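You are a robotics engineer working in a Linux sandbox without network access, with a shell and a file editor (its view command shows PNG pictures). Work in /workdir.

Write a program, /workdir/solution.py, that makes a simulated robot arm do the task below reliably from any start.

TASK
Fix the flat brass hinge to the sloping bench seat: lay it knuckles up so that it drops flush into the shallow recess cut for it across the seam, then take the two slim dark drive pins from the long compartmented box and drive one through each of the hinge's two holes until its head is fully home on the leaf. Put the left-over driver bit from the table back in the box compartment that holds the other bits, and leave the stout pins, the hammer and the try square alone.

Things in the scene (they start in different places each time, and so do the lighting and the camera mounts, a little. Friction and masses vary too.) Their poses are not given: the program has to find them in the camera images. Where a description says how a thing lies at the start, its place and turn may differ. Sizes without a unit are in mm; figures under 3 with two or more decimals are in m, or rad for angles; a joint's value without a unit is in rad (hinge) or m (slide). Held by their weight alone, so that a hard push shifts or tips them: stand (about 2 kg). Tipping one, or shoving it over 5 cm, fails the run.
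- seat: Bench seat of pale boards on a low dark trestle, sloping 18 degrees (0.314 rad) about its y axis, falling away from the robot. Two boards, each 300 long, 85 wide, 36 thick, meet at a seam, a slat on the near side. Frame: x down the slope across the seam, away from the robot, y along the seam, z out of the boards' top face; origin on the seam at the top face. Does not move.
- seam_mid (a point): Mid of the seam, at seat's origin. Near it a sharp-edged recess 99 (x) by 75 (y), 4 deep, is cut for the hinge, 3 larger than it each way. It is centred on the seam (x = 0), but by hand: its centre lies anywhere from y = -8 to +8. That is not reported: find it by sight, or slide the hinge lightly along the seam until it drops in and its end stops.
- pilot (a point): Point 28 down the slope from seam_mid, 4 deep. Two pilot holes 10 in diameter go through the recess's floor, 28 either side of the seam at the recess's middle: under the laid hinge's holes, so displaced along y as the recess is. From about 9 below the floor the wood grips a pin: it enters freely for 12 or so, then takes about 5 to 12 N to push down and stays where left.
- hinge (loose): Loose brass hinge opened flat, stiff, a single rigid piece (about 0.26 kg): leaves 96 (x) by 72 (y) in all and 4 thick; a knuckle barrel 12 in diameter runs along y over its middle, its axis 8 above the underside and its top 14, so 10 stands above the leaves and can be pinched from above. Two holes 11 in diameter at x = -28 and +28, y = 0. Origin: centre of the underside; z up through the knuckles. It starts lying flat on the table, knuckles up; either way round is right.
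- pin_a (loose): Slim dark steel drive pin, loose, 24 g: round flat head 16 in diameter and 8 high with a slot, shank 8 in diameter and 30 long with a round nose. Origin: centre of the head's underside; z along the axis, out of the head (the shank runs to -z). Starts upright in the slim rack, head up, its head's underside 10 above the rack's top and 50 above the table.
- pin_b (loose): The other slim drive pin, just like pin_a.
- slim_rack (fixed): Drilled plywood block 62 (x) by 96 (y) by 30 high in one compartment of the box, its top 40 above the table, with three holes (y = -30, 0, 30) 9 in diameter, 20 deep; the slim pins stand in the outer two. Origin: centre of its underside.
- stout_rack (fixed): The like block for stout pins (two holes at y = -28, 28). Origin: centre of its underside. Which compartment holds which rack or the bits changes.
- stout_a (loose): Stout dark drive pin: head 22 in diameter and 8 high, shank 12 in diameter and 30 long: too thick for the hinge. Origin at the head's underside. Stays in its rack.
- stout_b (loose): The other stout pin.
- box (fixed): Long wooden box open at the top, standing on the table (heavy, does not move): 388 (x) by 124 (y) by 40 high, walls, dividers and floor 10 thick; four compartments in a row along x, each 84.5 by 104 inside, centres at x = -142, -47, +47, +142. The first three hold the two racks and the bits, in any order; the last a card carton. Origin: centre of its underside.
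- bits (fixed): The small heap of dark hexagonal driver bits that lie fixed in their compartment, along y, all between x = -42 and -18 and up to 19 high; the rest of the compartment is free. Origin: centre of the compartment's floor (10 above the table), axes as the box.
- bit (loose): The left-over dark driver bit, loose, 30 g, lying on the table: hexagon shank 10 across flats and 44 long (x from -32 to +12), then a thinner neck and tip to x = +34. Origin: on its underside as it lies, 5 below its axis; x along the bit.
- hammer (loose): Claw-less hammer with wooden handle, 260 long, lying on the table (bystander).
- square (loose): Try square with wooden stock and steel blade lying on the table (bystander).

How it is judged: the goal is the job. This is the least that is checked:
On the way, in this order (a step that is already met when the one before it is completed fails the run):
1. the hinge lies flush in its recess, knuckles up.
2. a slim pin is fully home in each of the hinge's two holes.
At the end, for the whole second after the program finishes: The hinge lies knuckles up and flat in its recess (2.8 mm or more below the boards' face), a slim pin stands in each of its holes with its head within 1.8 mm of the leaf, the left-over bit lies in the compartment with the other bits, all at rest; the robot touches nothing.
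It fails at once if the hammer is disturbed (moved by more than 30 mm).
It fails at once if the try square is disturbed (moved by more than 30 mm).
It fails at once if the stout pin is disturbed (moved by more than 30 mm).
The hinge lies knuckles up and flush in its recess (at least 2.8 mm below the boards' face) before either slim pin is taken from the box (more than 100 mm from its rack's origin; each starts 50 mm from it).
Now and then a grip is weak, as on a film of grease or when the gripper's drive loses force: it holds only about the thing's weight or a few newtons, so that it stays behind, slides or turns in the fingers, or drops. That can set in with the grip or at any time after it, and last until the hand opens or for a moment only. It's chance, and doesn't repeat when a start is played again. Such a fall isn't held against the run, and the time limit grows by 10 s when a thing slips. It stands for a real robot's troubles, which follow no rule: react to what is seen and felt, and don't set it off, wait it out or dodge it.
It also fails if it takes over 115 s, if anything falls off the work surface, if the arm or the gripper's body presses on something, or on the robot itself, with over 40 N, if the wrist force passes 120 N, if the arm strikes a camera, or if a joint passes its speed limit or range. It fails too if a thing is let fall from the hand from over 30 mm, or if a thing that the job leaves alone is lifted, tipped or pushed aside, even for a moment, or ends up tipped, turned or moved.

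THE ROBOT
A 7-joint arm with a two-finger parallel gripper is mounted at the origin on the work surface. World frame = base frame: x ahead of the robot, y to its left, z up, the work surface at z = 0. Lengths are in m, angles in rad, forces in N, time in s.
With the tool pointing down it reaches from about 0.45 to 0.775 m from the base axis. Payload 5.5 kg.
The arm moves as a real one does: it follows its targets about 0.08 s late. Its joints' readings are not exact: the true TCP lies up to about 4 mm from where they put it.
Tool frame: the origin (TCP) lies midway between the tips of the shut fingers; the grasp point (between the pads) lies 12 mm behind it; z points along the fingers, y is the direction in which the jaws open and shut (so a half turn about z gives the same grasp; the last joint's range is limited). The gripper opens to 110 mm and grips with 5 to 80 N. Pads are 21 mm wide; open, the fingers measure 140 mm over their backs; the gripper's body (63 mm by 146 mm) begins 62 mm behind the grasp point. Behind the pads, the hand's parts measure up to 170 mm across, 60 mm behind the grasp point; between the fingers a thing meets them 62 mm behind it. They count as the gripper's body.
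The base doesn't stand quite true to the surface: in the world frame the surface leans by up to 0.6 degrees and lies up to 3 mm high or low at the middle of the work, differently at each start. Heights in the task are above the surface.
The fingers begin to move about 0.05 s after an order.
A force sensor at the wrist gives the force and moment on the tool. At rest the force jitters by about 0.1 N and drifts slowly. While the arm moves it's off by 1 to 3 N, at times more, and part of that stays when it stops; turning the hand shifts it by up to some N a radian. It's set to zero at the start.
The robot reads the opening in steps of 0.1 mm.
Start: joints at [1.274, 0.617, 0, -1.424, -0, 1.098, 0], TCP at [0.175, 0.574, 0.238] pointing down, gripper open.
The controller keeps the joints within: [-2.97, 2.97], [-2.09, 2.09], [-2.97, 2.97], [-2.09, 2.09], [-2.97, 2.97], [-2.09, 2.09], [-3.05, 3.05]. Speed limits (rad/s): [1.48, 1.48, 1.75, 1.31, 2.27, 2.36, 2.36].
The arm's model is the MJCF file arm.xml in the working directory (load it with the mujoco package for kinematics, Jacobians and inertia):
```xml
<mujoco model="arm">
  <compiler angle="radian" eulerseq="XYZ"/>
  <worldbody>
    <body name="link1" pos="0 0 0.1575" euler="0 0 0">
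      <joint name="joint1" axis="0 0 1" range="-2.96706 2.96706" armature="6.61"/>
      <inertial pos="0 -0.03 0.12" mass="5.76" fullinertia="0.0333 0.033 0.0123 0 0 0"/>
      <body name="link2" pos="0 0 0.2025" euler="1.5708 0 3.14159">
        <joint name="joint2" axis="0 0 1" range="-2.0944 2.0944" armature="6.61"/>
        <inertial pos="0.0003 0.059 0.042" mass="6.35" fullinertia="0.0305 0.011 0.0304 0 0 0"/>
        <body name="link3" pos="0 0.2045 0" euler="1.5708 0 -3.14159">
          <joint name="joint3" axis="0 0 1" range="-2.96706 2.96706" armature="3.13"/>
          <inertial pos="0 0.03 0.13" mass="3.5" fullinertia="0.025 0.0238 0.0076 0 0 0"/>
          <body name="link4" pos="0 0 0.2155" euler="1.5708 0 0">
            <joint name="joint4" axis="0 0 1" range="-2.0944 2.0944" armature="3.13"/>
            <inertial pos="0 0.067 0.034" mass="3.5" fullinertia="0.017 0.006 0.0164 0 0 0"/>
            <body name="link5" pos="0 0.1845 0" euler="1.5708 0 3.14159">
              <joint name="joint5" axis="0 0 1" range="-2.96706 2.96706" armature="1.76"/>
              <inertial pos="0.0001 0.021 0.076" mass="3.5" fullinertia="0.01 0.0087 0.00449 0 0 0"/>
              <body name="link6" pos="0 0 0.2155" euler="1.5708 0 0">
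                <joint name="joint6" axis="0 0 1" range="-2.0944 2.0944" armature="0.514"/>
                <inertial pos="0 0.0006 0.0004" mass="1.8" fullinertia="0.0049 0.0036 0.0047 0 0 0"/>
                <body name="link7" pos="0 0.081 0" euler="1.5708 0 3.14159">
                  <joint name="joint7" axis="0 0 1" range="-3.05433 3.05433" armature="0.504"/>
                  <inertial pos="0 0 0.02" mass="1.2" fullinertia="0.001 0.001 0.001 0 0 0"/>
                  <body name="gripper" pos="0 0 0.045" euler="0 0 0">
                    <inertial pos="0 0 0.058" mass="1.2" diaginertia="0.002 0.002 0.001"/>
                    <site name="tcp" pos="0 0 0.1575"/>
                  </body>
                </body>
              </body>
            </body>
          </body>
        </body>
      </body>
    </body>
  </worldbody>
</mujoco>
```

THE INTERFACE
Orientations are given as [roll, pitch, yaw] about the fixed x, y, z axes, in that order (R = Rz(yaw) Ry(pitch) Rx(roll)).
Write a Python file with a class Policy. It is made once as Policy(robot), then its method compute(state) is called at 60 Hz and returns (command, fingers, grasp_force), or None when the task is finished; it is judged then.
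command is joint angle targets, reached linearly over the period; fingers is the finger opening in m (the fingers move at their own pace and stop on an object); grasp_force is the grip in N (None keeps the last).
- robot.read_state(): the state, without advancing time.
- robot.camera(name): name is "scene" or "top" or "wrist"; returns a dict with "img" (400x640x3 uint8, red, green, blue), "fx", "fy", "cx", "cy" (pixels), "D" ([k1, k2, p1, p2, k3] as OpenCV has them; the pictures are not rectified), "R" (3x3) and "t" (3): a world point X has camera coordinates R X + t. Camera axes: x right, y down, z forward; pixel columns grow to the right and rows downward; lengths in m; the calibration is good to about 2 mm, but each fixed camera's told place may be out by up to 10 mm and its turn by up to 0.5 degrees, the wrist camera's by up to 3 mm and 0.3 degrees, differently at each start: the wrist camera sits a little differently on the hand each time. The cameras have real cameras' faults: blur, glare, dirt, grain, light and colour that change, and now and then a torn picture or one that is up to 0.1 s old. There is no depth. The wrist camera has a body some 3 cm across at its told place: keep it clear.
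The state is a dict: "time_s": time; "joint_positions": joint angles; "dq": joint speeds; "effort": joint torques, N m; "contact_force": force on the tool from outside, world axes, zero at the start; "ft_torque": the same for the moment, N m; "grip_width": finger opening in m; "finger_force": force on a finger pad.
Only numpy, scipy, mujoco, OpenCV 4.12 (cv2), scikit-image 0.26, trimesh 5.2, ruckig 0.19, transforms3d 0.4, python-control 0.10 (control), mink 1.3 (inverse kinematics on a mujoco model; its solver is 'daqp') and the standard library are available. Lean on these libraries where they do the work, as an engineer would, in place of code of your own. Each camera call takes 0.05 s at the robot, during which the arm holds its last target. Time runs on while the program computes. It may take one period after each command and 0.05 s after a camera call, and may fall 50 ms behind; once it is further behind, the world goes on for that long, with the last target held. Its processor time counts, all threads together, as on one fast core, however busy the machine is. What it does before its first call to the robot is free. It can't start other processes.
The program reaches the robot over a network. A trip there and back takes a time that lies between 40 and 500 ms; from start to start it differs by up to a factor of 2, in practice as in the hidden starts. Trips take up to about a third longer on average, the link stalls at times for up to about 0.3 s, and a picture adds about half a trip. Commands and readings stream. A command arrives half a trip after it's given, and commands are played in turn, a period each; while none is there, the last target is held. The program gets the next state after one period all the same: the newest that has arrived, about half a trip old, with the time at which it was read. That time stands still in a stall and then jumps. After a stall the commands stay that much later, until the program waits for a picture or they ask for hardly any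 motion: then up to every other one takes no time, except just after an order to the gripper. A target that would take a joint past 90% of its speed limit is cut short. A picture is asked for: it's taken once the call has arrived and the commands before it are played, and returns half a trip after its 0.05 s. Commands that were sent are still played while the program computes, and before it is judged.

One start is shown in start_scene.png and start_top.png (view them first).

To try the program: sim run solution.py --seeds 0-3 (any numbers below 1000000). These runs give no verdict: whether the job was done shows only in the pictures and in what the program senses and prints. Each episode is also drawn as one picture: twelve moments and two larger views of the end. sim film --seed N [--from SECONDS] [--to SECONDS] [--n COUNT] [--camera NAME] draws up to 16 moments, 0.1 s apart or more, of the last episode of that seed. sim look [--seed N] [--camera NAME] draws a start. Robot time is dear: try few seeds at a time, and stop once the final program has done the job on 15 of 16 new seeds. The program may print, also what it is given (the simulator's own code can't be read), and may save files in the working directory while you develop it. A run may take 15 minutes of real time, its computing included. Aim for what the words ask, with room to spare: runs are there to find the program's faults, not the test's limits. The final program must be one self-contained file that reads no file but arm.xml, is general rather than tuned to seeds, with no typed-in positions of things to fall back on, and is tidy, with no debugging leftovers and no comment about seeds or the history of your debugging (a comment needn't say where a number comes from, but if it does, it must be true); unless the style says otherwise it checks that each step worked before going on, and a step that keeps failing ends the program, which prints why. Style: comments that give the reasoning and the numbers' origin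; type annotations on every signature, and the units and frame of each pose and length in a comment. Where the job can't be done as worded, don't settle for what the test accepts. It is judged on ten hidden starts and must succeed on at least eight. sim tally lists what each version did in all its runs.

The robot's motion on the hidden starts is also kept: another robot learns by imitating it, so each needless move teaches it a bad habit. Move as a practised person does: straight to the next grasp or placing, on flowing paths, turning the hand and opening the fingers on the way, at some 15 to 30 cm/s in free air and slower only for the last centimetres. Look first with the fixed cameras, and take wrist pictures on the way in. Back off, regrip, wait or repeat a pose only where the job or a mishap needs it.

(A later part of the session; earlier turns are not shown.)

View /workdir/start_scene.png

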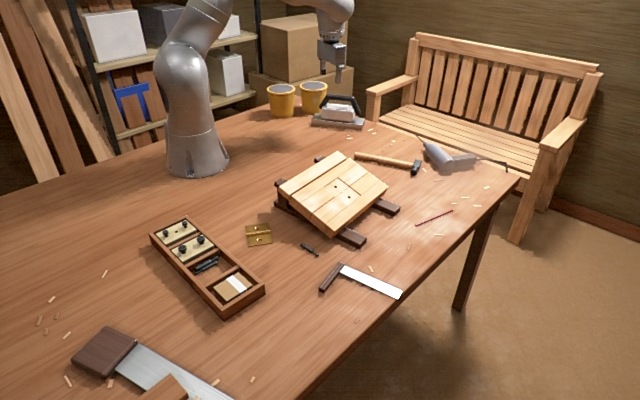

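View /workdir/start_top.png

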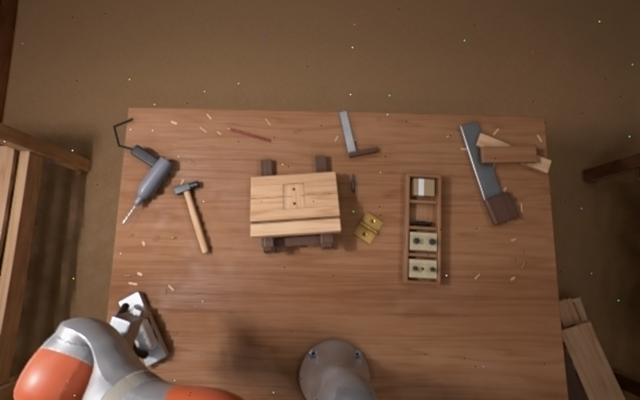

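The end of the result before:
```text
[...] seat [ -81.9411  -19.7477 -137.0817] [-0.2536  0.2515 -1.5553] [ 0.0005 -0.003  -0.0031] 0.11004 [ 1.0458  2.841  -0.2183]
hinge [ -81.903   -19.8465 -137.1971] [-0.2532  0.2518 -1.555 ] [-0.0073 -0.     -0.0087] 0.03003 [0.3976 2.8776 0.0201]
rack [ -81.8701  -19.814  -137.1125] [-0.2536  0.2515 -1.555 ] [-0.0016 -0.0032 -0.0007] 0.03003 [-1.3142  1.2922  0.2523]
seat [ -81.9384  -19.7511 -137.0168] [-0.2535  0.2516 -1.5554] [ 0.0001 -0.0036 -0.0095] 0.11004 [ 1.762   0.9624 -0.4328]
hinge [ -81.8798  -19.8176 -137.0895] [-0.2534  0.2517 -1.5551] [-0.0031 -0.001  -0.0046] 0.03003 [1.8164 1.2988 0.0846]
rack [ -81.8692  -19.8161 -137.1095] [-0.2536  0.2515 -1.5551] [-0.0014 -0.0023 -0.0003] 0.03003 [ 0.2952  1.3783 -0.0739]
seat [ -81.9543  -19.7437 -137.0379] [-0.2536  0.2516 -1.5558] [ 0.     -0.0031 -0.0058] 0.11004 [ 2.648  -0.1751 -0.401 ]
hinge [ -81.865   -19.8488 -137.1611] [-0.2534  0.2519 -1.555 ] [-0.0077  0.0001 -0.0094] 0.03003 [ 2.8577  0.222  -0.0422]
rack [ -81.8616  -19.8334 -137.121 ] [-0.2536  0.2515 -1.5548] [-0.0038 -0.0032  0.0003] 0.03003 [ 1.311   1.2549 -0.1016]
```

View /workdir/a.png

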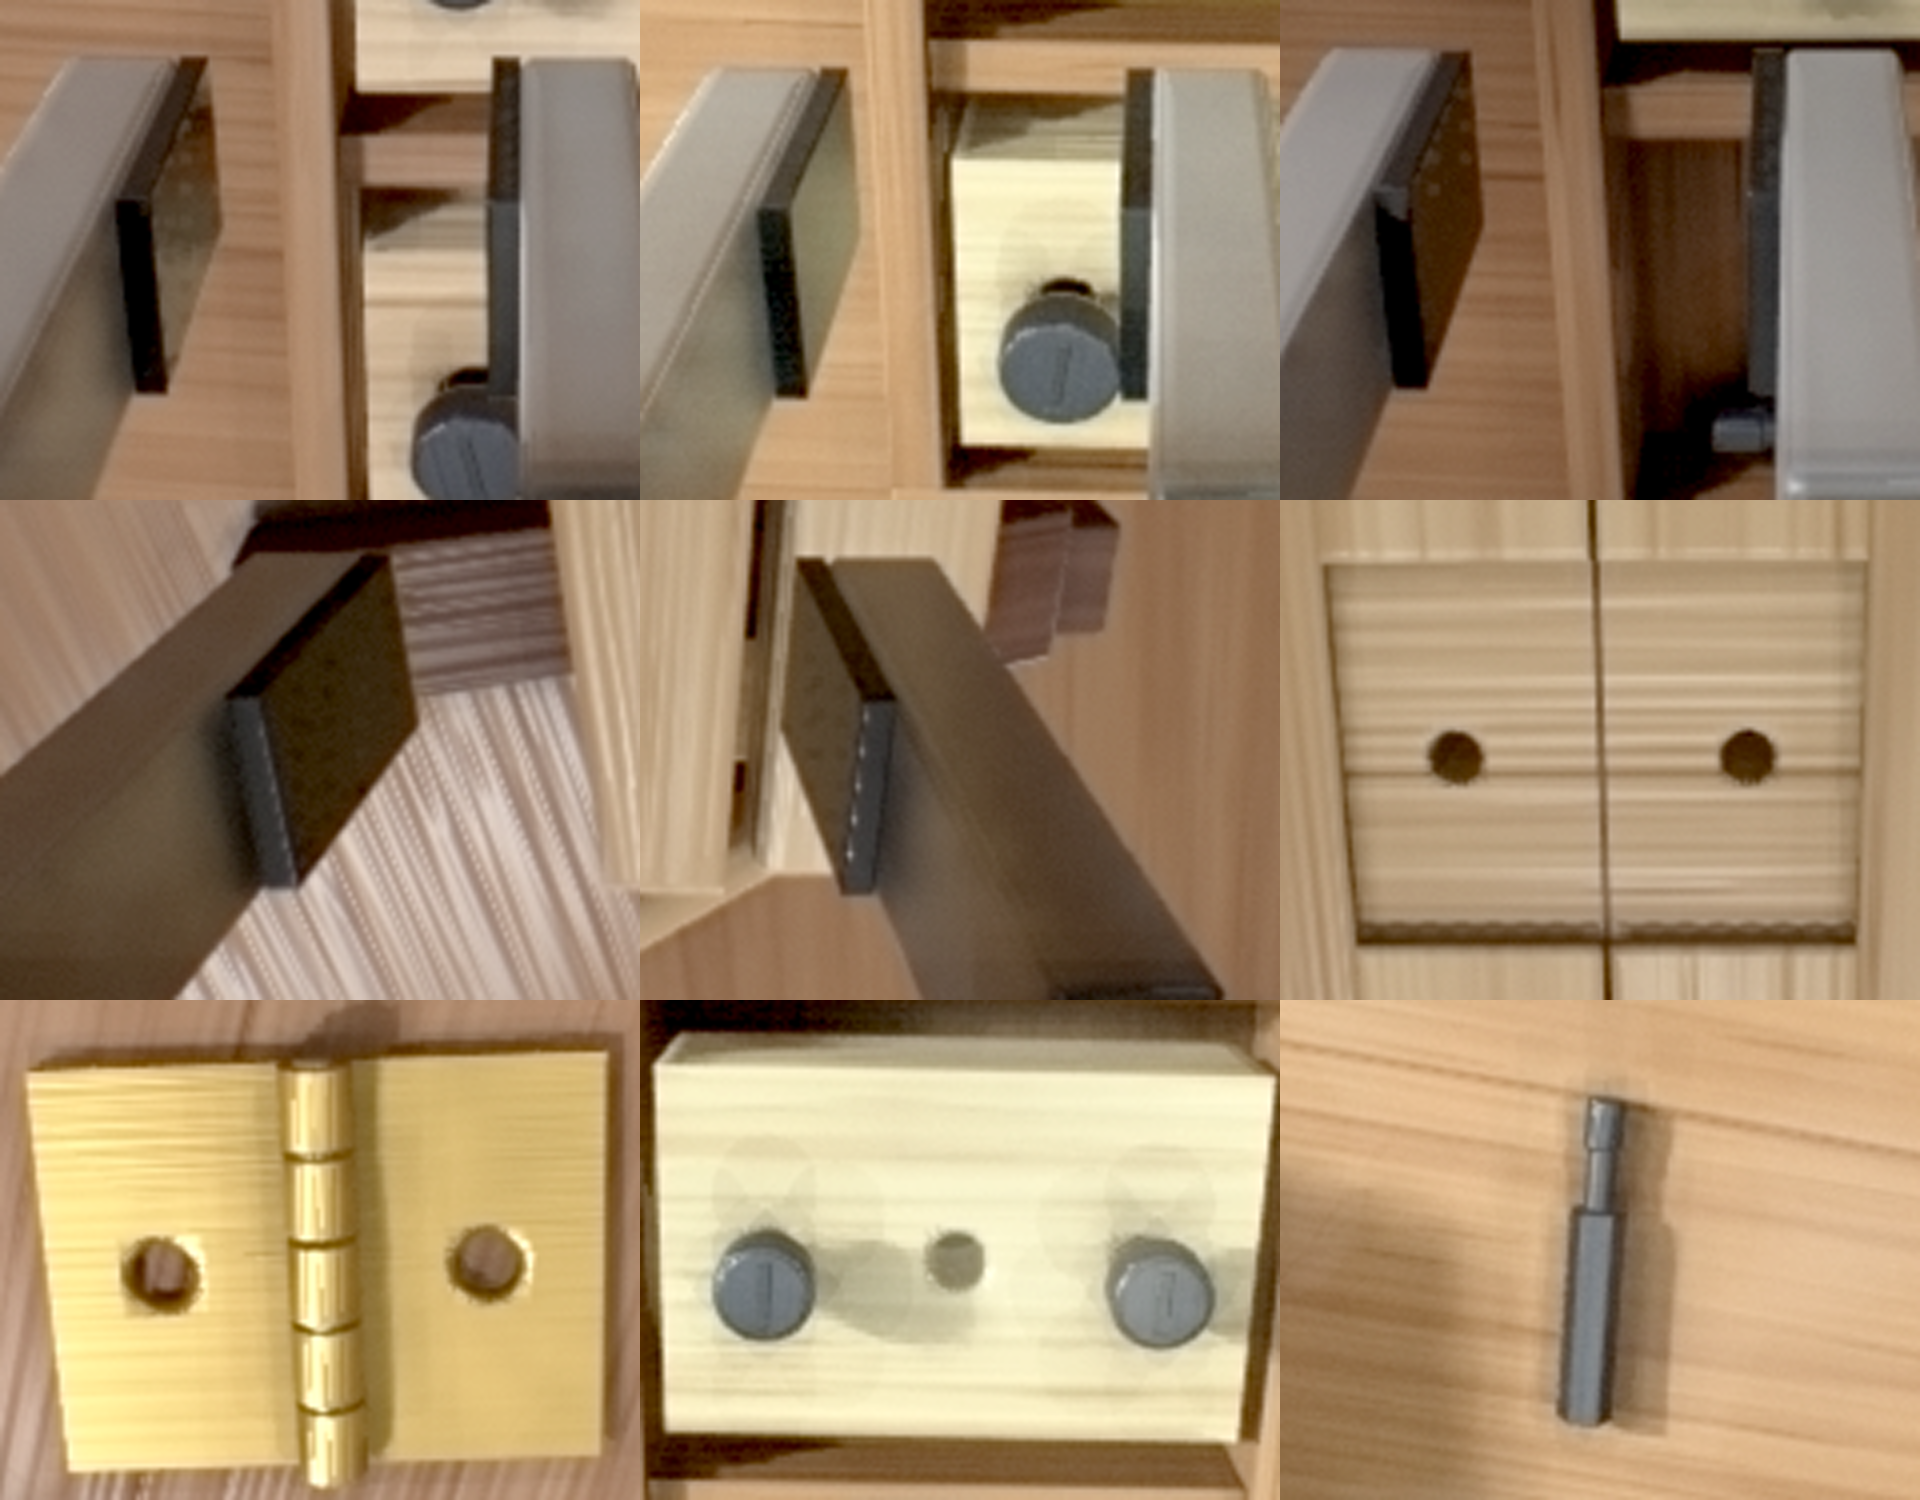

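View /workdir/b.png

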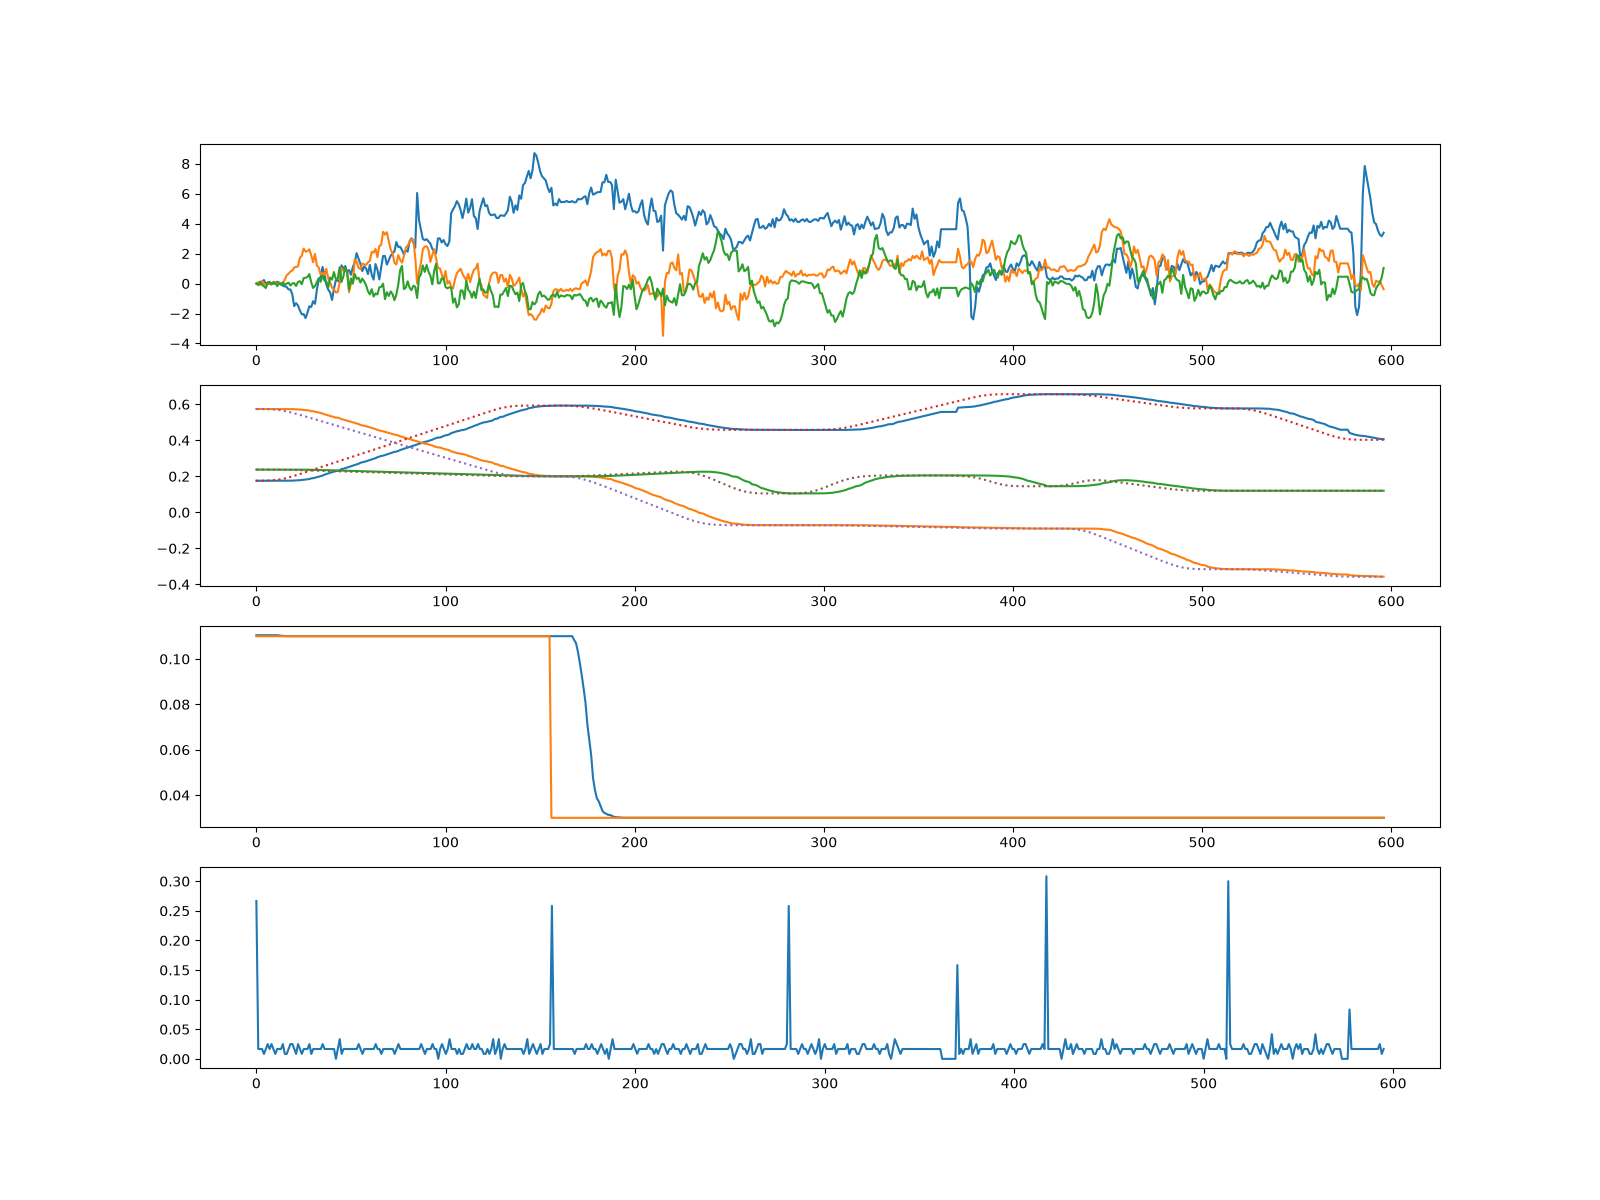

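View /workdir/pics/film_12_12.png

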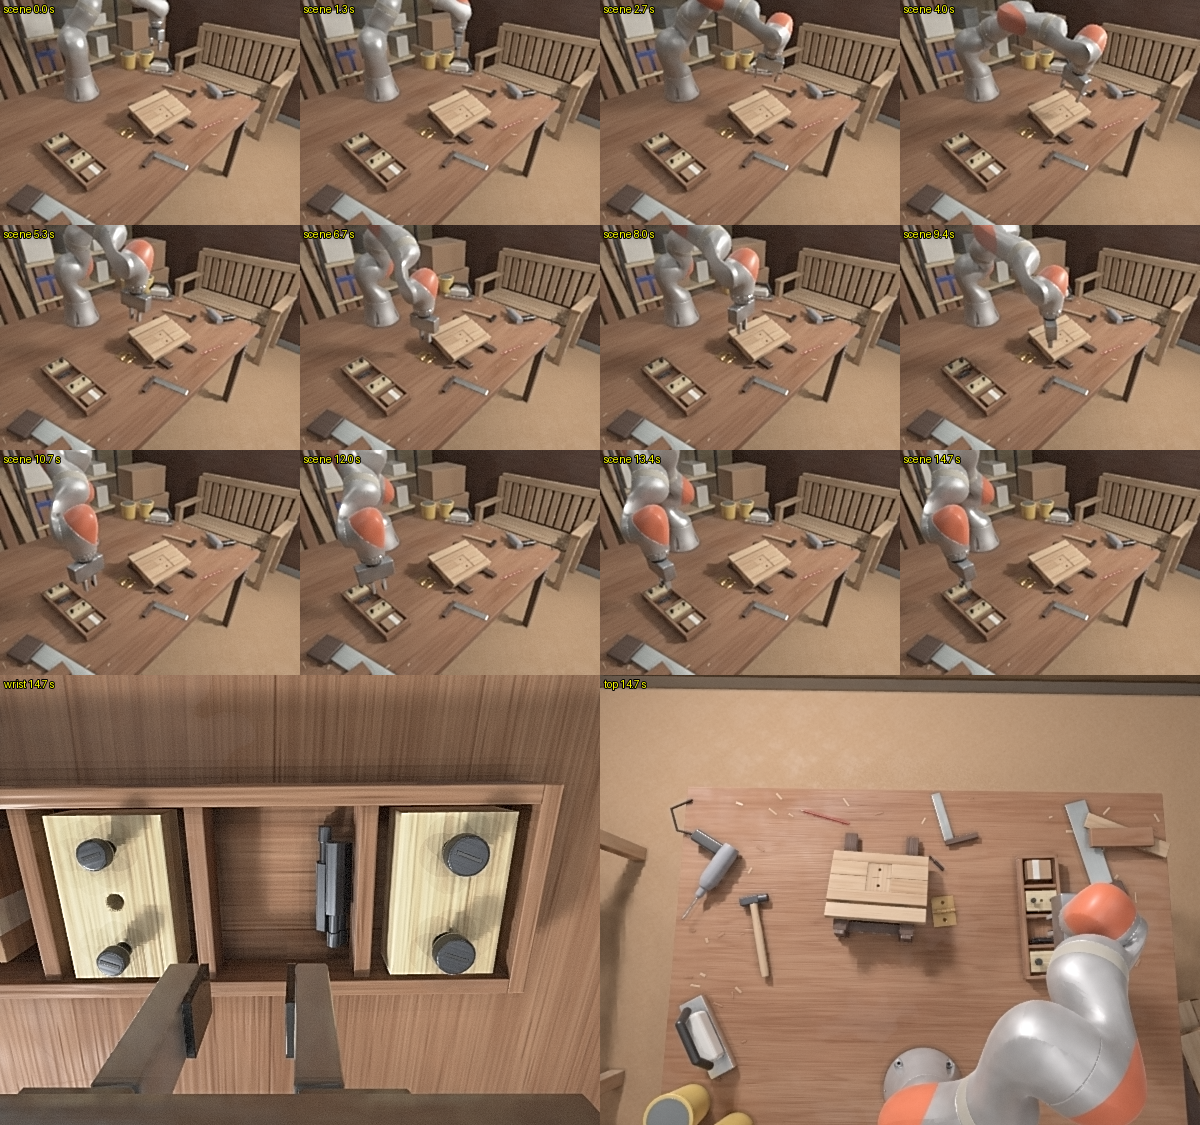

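```bash
cd /workdir; cat > src/d_fit.py <<'E'
# An outline is rows of: point (m), unit tangent (both in the thing's frame), and which side of the
# edge is the darker: +1 the left as the camera sees it (inside an anticlockwise loop), -1 the right,
# 0 either.

def edge(start: Sequence[float], end: Sequence[float], dark: int = 0, spacing: float = 2.0) -> Array:
    """Outline of a straight edge; ends and spacing in mm, in the thing's frame."""
    span = np.subtract(end, start, dtype=float)
    count = max(2, round(np.linalg.norm(span) / spacing))
    points = start + np.outer((np.arange(count) + 0.5) / count, span)
    return np.c_[points * MM, np.tile(span / np.linalg.norm(span), (count, 1)), np.full(count, dark)]


def arc(centre: Sequence[float], radius: float, dark: int = 0, middle: float = 0.0,
        half: float = np.pi, count: int = 24) -> Array:
    """Outline of an anticlockwise arc about z (mm, the thing's frame), `half` rad either side of `middle`."""
    angle = middle + half * ((2 * np.arange(count) + 1) / count - 1)
    c, s = np.cos(angle), np.sin(angle)
    return np.c_[(centre + radius * np.c_[c, s, 0 * c]) * MM, -s, c, 0 * c, np.full(count, dark)]


def rectangle(half_x: float, half_y: float, z: float, dark: int = 0) -> Array:
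    """Outline of a rectangle about the z axis (mm, the thing's frame)."""
    corners = [(half_x, -half_y, z), (half_x, half_y, z), (-half_x, half_y, z), (-half_x, -half_y, z)]
    return np.vstack([edge(corners[i - 1], corners[i], dark, 3.0) for i in range(4)])


def pad_outline(opening: float) -> Array:
    """The edges of the dark pads that the wrist camera sees against the scene (tool frame), for an
    opening (m) of over 50 mm. The pads are 21 mm wide, 3 thick and 24 long."""
    y = opening / 2 / MM
    parts = []
    for side in (1, -1):
        parts += [edge((-10.5, side * y, 0), (10.5, side * y, 0), -side, 1.0),
                  edge((10.5, side * y, 0), (10.5, side * y, -24), -side, 1.0),
                  edge((-10.5, side * (y + 2.6), 0), (-10.5, side * (y + 0.4), 0), -side, 0.3)]
    return np.vstack(parts)


def pin_outline(eye: Array, shank: bool) -> Array:
    """A slim pin's silhouette in its own frame, seen from `eye` (m, same frame) on the head's side."""
    toward = float(np.arctan2(eye[1], eye[0]))
    parts = [arc((0, 0, 8), 8, 1, toward + np.pi, 1.45, 20)]
    parts += [arc((0, 0, 0), 8, 1, toward + side * 1.05, 0.4, 6) for side in (1, -1)]
    if shank:
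        ahead = np.array([np.cos(toward), np.sin(toward), 0.0])
        across = np.array([-ahead[1], ahead[0], 0.0])
        hidden = min(20.0, 2 + 7 * eye[2] / np.hypot(eye[0], eye[1]))  # mm of it behind the head
        parts += [edge(-4 * across - (0, 0, hidden), -4 * across - (0, 0, 26), 1, 1.5),
                  edge(4 * across - (0, 0, 26), 4 * across - (0, 0, hidden), 1, 1.5)]
        # The round nose: half of a ball's outline, square to the line of sight.
        sight = eye / MM - (0, 0, -26)
        sight /= np.linalg.norm(sight)
        turn = np.c_[np.cross(across, sight), across, sight]
        nose = arc((0, 0, 0), 4, 1, 0.0, 1.4, 14)
        parts.append(np.c_[nose[:, :3] @ turn.T - (0, 0, 26 * MM), nose[:, 3:6] @ turn.T, nose[:, 6]])
    return np.vstack(parts)


PILOTS = np.vstack([arc((x, 0, -4), 5, 1) for x in (-28, 28)])  # origin: the recess's centre, on the face
HINGE = np.vstack([rectangle(48, 36, 4)] + [arc((x, 0, 3), 5.5, 1) for x in (-28, 28)])
RACK = np.vstack([rectangle(31, 48, 0, -1), arc((0, 0, 0), 4.5, 1)])  # origin: centre of its top
BIT = np.vstack([edge((-32, -5.5, 5), (12, -5.5, 5), 1), edge((12, 5.5, 5), (-32, 5.5, 5), 1),
                 edge((14, -3.3, 5), (33, -3.6, 5), 1), edge((33, 3.6, 5), (14, 3.3, 5), 1),
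                 edge((-32, 4, 5), (-32, -4, 5), 1, 1.0), edge((34, -3, 5), (34, 3, 5), 1, 0.8)])


class WristView(View):
    """A picture from the wrist camera, which knows where the hand hides the scene."""

    def __init__(self, shot: dict, tcp: Array, opening: float, mount_error: Array) -> None:
        """`tcp`: world pose when it was taken; `opening` (m); `mount_error`: the camera's true less
        its told place (m, tool frame)."""
        super().__init__(shot)
        self.tcp, self.opening = tcp, opening
        self.frame = shifted(self.frame, tcp[:3, :3] @ mount_error)
        self.tone = (shot["img"].astype(np.float32) / 255) ** GAMMA
        self.hidden = np.zeros(shot["img"].shape[:2], np.uint8)
        boxes = [((-11.5, 11.5), side * (opening / 2 / MM + np.array([-1, 16])), (-70, 0.7)) for side in (1, -1)]
        for box in boxes + [((-33, 0), (-75, 75), (-74, -73))]:
            corners = np.stack(np.meshgrid(*box), -1).reshape(-1, 3) * MM
            cv2.fillConvexPoly(self.hidden, cv2.convexHull(self.project(apply(tcp, corners)).round().astype(np.int32)), 1)

    def eye(self, frame: Array) -> Array:
        """The camera's place (m) in `frame` (world pose)."""
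        return apply(inverse(frame), self.frame[:3, 3])

    def fit(self, outline: Array, guess: Array, spread: Sequence[float], reach: float = 6.0,
            masked: bool = True) -> tuple[Array, float]:
        """World pose that lays `outline` on the picture's edges, and the share of it that found one.

        `guess` is a world pose, trusted to `spread`: x, y, z (mm) and turns about them (degrees), in
        its own frame. Edges are first sought `reach` pixels either side, then ever closer."""
        scale = np.r_[np.multiply(spread[:3], MM), np.radians(spread[3:])]

        def placed(x: Array) -> Array:
            """The guess changed by `x` (in units of `spread`), as a world pose."""
            return guess @ pose(x[:3] * scale[:3], *(x[3:] * scale[3:])[::-1])

        x, support = np.zeros(6), 0.0
        for radius in (reach, max(2.5, reach / 2), 2.5, 2.0):
            frame = placed(x)
            pixels = self.project(apply(frame, outline[:, :3]))
            along = self.project(apply(frame, outline[:, :3] + outline[:, 3:6] * 1e-4)) - pixels
            along /= np.linalg.norm(along, axis=1, keepdims=True) + 1e-12
            normal = along[:, ::-1] * (-1, 1)
            offset, strength = self.edges(pixels, along, normal, outline[:, 6], radius)
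            size = np.array(self.hidden.shape[::-1])
            cells = np.clip(pixels.round().astype(int), 0, size - 1)
            seen = ((pixels > 3) & (pixels < size - 4)).all(1) & ~(masked & (self.hidden[cells[:, 1], cells[:, 0]] > 0))
            if seen.sum() < 0.3 * len(outline):
                return guess, 0.0
            weight = seen * np.clip(strength / 0.1, 0, 1) ** 2
            found = pixels + normal * offset[:, None]

            def misses(x: Array) -> Array:
                """Distances (pixels) from the outline to the edges found."""
                return ((self.project(apply(placed(x), outline[:, :3])) - found) * normal).sum(1)

            start = misses(x)
            slope = np.stack([(misses(x + step) - start) / 0.01 for step in 0.01 * np.eye(6)], 1)
            change, miss = np.zeros(6), start
            for tolerance in np.geomspace(radius, radius / 4, 6):  # Cauchy weights shed wrong edges
                w = weight / (1 + (miss / tolerance) ** 2) ** 2
                change = -np.linalg.solve(slope.T @ (slope * w[:, None]) + np.eye(6), slope.T @ (w * start) + x)
                miss = start + slope @ change
            x = x + change
            support = float(np.mean((np.abs(miss[seen]) < 1.0) & (weight[seen] > 0.25)))
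        self.dbg = getattr(self, "dbg", []) + [(self.project(apply(placed(x), outline[:, :3]))[seen], found[seen], miss[seen], weight[seen])] #DBG
        return placed(x), support

    def edges(self, pixels: Array, along: Array, normal: Array, dark: Array,
              radius: float) -> tuple[Array, Array]:
        """For each pixel, the offset along `normal` of the best edge within `radius` (both in
        pixels), and its strength (relative change of brightness per pixel)."""
        steps = np.arange(-radius - 1, radius + 1.01, 0.25)
        rays = pixels[:, None] + normal[:, None] * steps[:, None]
        profile = np.mean([cv2.remap(self.tone, (rays + k * along[:, None]).astype(np.float32), None,
                                     cv2.INTER_LINEAR) for k in (-1, 0, 1)], 0)
        slope = gaussian_filter1d(profile, 2.5, axis=1, order=1, mode="nearest") * 4
        slope /= profile.mean((1, 2), keepdims=True) + 0.03
        strength = np.where(dark[:, None] == 0, np.sqrt((slope ** 2).mean(2)), dark[:, None] * slope.mean(2))
        peak = (strength[:, 1:-1] >= strength[:, :-2]) & (strength[:, 1:-1] > strength[:, 2:])
        merit = peak * np.maximum(strength[:, 1:-1], 0) * np.exp(-0.5 * (steps[1:-1] / radius) ** 2)
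        best, rows = merit.argmax(1) + 1, np.arange(len(pixels))
        before, top, after = (strength[rows, best + k] for k in (-1, 0, 1))
        fine = np.clip(0.5 * (before - after) / np.minimum(before - 2 * top + after, -1e-9), -0.5, 0.5)
        return steps[best] + 0.25 * fine, np.where(merit.max(1) > 0, top, 0.0)


GAMMA = 1.0


class CloseUp:
    """Finds things in wrist pictures to a fraction of a millimetre, given roughly where they are.
    Every method takes and returns world poses (m); None means that the thing was not seen clearly."""

    STEP = 1.5 * MM
    HALF = (0.096, 0.096)

    def __init__(self) -> None:
        grid = ((128, 128), self.STEP)
        few, every = np.arange(-8, 9, 2), np.arange(-90, 90, 4)
        self.pilots = Pattern([[(x, 0, 18, 18, 1), (x, 0, 11, 11, 0), (x, 0, 7, 7, -1)] for x in (-28, 28)], few, *grid)
        self.leaves = Pattern([[(0, 0, 108, 84, -1), (0, 0, 96, 72, 1), (0, 0, 80, 56, 0.2)]], every, *grid)
        self.block = Pattern([[(0, 0, 74, 104, -1), (0, 0, 62, 96, 1), (0, 0, 46, 84, 0.2)]], few, *grid)
        self.rod = Pattern([[(0, 0, 60, 7, -1), (0, y, 60, 6, 1), (37, 0, 6, 24, 1), (-37, 0, 6, 24, 1)]
                            for y in (-11, 11)], every, *grid)

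    def rough(self, view: WristView, pattern: Pattern, channel: str, guess: Array, height: float,
              within: float = 0.04) -> tuple[Array, float]:
        """Best match within `within` (m) of `guess`, for a pattern lying `height` (m) up its z."""
        plan = Plan(view, guess @ pose((0, 0, height)), self.HALF, self.STEP)
        found, score = pattern.find(plan, getattr(plan, channel), ~plan.outside(guess, (within, within)))
        return found @ pose((0, 0, -height)), score

    @staticmethod
    def mount_error(view: WristView) -> Optional[Array]:
        """The camera's true less its assumed place (m, tool frame), from where the pads appear."""
        pads, support = view.fit(pad_outline(view.opening), view.tcp, (3, 3, 3, 0, 0, 0), 9.0, masked=False)
        print("pads", support) #DBG
        return -apply(inverse(view.tcp), pads[:3, 3]) if support > 0.7 else None

    def recess(self, view: WristView, guess: Array) -> Optional[Array]:
        """The recess (seat axes, origin at its centre on the boards' face), by its pilot holes."""
        rough, _ = self.rough(view, self.pilots, "light", guess, -4 * MM)
        found, support = view.fit(PILOTS, rough, (10, 10, 10, 0, 0, 5), 5.0)
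        print("recess", _, support) #DBG
        return found if support > 0.75 else None

    def hinge(self, view: WristView, guess: Array, tilt: float = 0.0) -> Optional[Array]:
        """The hinge lying on the x-y plane of `guess`, or within some `tilt` degrees of it."""
        rough, _ = self.rough(view, self.leaves, "brass", guess, 4 * MM)
        found, support = view.fit(HINGE, rough, (10, 10, 10, tilt, tilt, 5))
        print("hinge", _, support) #DBG
        return found if support > 0.55 else None

    def rack(self, view: WristView, guess: Array) -> Optional[Array]:
        """The top of a rack."""
        rough, _ = self.rough(view, self.block, "light", guess, 0.0)
        found, support = view.fit(RACK, rough, (10, 10, 10, 0, 0, 5))
        print("rack", _, support) #DBG
        return found if support > 0.5 else None

    @staticmethod
    def standing_pin(view: WristView, guess: Array) -> Optional[Array]:
        """A slim pin standing within 2 mm or so of `guess`, by its head; a stout one does not fit."""
        found, support = view.fit(pin_outline(view.eye(guess), False), guess, (2, 2, 0, 0, 0, 0), 4.0)
        print("pin", support) #DBG
        return found if support > 0.6 else None

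    def bit(self, view: WristView, guess: Array) -> Optional[Array]:
        """The bit lying on the x-y plane of `guess`, tip either way."""
        rough, _ = self.rough(view, self.rod, "red", guess, 5 * MM)
        fits = [view.fit(BIT, rough @ pose(yaw=turn), (5, 5, 1.5, 0, 0, 5), 5.0) for turn in (0, np.pi)]
        found, support = max(fits, key=lambda fit: fit[1])
        print("bit", _, [f[1] for f in fits]) #DBG
        return found if support > 0.5 else None


E
cat > draw.py <<'E'
def draw(v,f=4,size=(640,500)):
    im=cv2.resize((255*(v.shot['img']/255)**.7).astype('u1'),None,fx=f,fy=f,interpolation=cv2.INTER_CUBIC)
    P=[]
    for p,q,m,w in getattr(v,'dbg',[]):
        for a,b,c in zip(p,q,w):
            cv2.circle(im,tuple(((b+.5)*f).astype(int).tolist()),1,(255,0,0) if c>.25 else (0,0,255),-1);cv2.circle(im,tuple(((a+.5)*f).astype(int).tolist()),1,(0,255,0),-1)
        P.append(p)
    if not P: return cv2.resize(im,size)
    P=np.vstack(P)*f;c=(P.min(0)+P.max(0))/2;s=max(1,*((P.max(0)-P.min(0)+40)/size))
    return cv2.resize(cv2.getRectSubPix(im,(int(size[0]*s),int(size[1]*s)),tuple(c)),size,interpolation=cv2.INTER_AREA)
E
cat > t2.py <<'E'
exec("".join(open(f).read() for f in ("src/a_head.py","src/b_view.py","src/c_top.py","src/d_fit.py","src/e_arm.py","draw.py")))
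import pickle,glob,sys,time
GAMMA=float(sys.argv[1])
np.set_printoptions(precision=2,suppress=True)
D=[pickle.load(open(f,'rb')) for f in sorted(glob.glob('data/w_*'))]
A=Arm();C=CloseUp();rows=[]
for d in D:
    mk=lambda k,e:WristView(d[k]['shot'],A.forward(d[k]['q']),d[k]['st']['grip_width'],e)
    v=mk('seat',np.zeros(3));e=C.mount_error(v);print('err',e if e is None else e*1000);r=[draw(v)]
    if e is None:e=np.zeros(3)
    for k,fn in (('seat',C.recess),('hinge',C.hinge),('rack',C.rack),('bit',C.bit)):
        t=time.time();v=mk(k,e);g=d[k]['guess'];g=shifted(g,(0,0,-.005)) if k in('hinge','bit') else g;T=fn(v,g)
        if T is not None:
            print('   ',k,T[:3,3]*1000,(T-g)[:3,3]*1000,np.degrees(yaw_of(T)).round(2),round(time.time()-t,3),'bias',np.median(v.dbg[-1][2]).round(2))
            if k=='rack':
                for y in(.03,-.03):
                    p=C.standing_pin(v,T@pose((0,y,.01)));print(None if p is None else (inverse(T)@p)[:3,3]*1000)
        r.append(draw(v))
    rows.append(np.vstack(r))
cv2.imwrite('a.png',np.hstack(rows[:3])[...,::-1])
E
python t2.py 2.2 | grep -A0 -E "^err|^    "; python t2.py 1
```

View /workdir/a.png

```text
err [-0.28  1.72  0.39]
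--
    hinge [451.42 -80.46  -2.19] [-6.08 -9.21 -2.19] 16.97 0.028 bias -0.1
--
    rack [ 571.19 -354.56   36.52] [-8.19 -9.09 -3.48] 3.41 0.021 bias -0.07
--
    bit [654.01 -97.6    0.11] [-2.24 -7.6   0.11] -129.59 0.04 bias 0.36
--
err [-2.66  0.99 -1.75]
--
    hinge [459.45 -47.63  -6.08] [16.95  1.12 -6.08] -10.98 0.03 bias -0.07
--
    rack [ 435.51 -294.97   35.75] [ 9.99 -0.83 -4.25] 0.78 0.026 bias 0.01
--
    bit [ 580.61 -112.18    0.68] [10.61  0.32  0.68] 4.95 0.044 bias -0.46
--
err [ 0.87 -0.03  0.95]
--
    hinge [545.87 -62.15  -0.87] [ 2.12 -9.65 -0.87] 7.02 0.04 bias -0.07
--
    rack [ 578.62 -366.01   40.29] [ 2.9  -7.65  0.29] 2.3 0.027 bias -0.01
--
    bit [701.96 -37.84   0.27] [ 4.46 -7.84  0.27] 45.75 0.046 bias -0.46
--
err [-1.94 -1.75 -1.84]
--
    hinge [523.4  -62.14  -2.11] [ 5.9  -5.89 -2.11] 5.21 0.029 bias -0.2
--
    rack [ 432.01 -346.65   38.3 ] [ 7.42 -3.   -1.7 ] 3.3 0.021 bias -0.05
--
    bit [ 687.1  -108.71    0.38] [ 8.35 -7.46  0.38] -32.43 0.041 bias -0.32
pads 1.0
err [-0.12  1.72  0.65]
recess 0.874361515045166 0.9791666666666666
    seat [557.13 197.6   78.13] [ -5.37  -8.65 -26.87] -10.03 0.025 bias -0.32
hinge 0.37590521574020386 0.7
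    hinge [451.37 -80.49  -1.96] [-6.13 -9.24 -1.96] 16.97 0.032 bias -0.14
rack 1.1870026588439941 0.9833333333333333
    rack [ 571.32 -354.49   37.01] [-8.07 -9.02 -2.99] 3.34 0.024 bias -0.11
pin 0.6875
[ 0.76 29.78 10.  ]
pin 0.6875
[  0.64 -29.52  10.  ]
bit 1.069252371788025 [0.8, 0.6125]
    bit [650.62 -96.76   0.38] [-5.63 -6.76  0.38] 46.07 0.051 bias 0.21
pads 0.9711538461538461
err [-2.51  1.02 -1.48]
recess 0.961998462677002 0.9791666666666666
    seat [537.62 144.64  74.07] [ 16.37  -1.61 -30.93] -8.08 0.023 bias -0.19
hinge 0.306645005941391 0.738562091503268
    hinge [459.43 -47.61  -5.97] [16.93  1.14 -5.97] -10.99 0.031 bias -0.08
rack 1.279435396194458 0.9769230769230769
    rack [ 435.57 -294.89   36.25] [10.04 -0.75 -3.75] 0.78 0.029 bias -0.0
pin 0.6875
[ 0.67 29.81 10.  ]
pin 0.8125
[  0.52 -29.57  10.  ]
bit 0.8331100940704346 [0.95, 0.675]
    bit [ 580.33 -112.21    0.6 ] [10.33  0.29  0.6 ] 4.92 0.05 bias -0.14
pads 1.0
err [ 1.03 -0.04  1.32]
recess 1.2968086004257202 0.9791666666666666
    seat [639.84 143.65  78.06] [  6.09 -10.1  -26.94] -3.57 0.024 bias -0.2
hinge 0.2912341356277466 0.8125
    hinge [545.78 -62.17  -0.81] [ 2.03 -9.67 -0.81] 7.01 0.036 bias -0.05
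rack 1.7908682823181152 0.8925619834710744
    rack [ 578.64 -365.94   40.75] [ 2.92 -7.58  0.75] 2.32 0.028 bias -0.01
pin 0.6875
[ 0.59 29.86 10.  ]
pin 0.75
[  0.49 -29.51  10.  ]
bit 1.534061074256897 [0.9125, 0.5625]
    bit [701.9  -38.18   0.46] [ 4.4  -8.18  0.46] 45.65 0.059 bias -0.08
pads 1.0
err [-1.82 -1.71 -1.65]
recess 1.1314071416854858 1.0
    seat [540.08 197.98  79.23] [  7.58  -4.52 -25.77] 0.33 0.019 bias -0.26
hinge 0.37036633491516113 0.775
    hinge [523.38 -62.22  -1.74] [ 5.88 -5.97 -1.74] 5.19 0.029 bias -0.2
rack 1.3516300916671753 0.9769230769230769
    rack [ 432.14 -346.58   38.89] [ 7.54 -2.92 -1.11] 3.38 0.022 bias -0.07
pin 0.65625
[ 0.82 29.58 10.  ]
pin 0.71875
[  0.82 -29.68  10.  ]
bit 1.0183489322662354 [0.5, 0.6875]
    bit [ 689.7  -107.58    0.45] [10.95 -6.33  0.45] 148.85 0.041 bias -0.42
```

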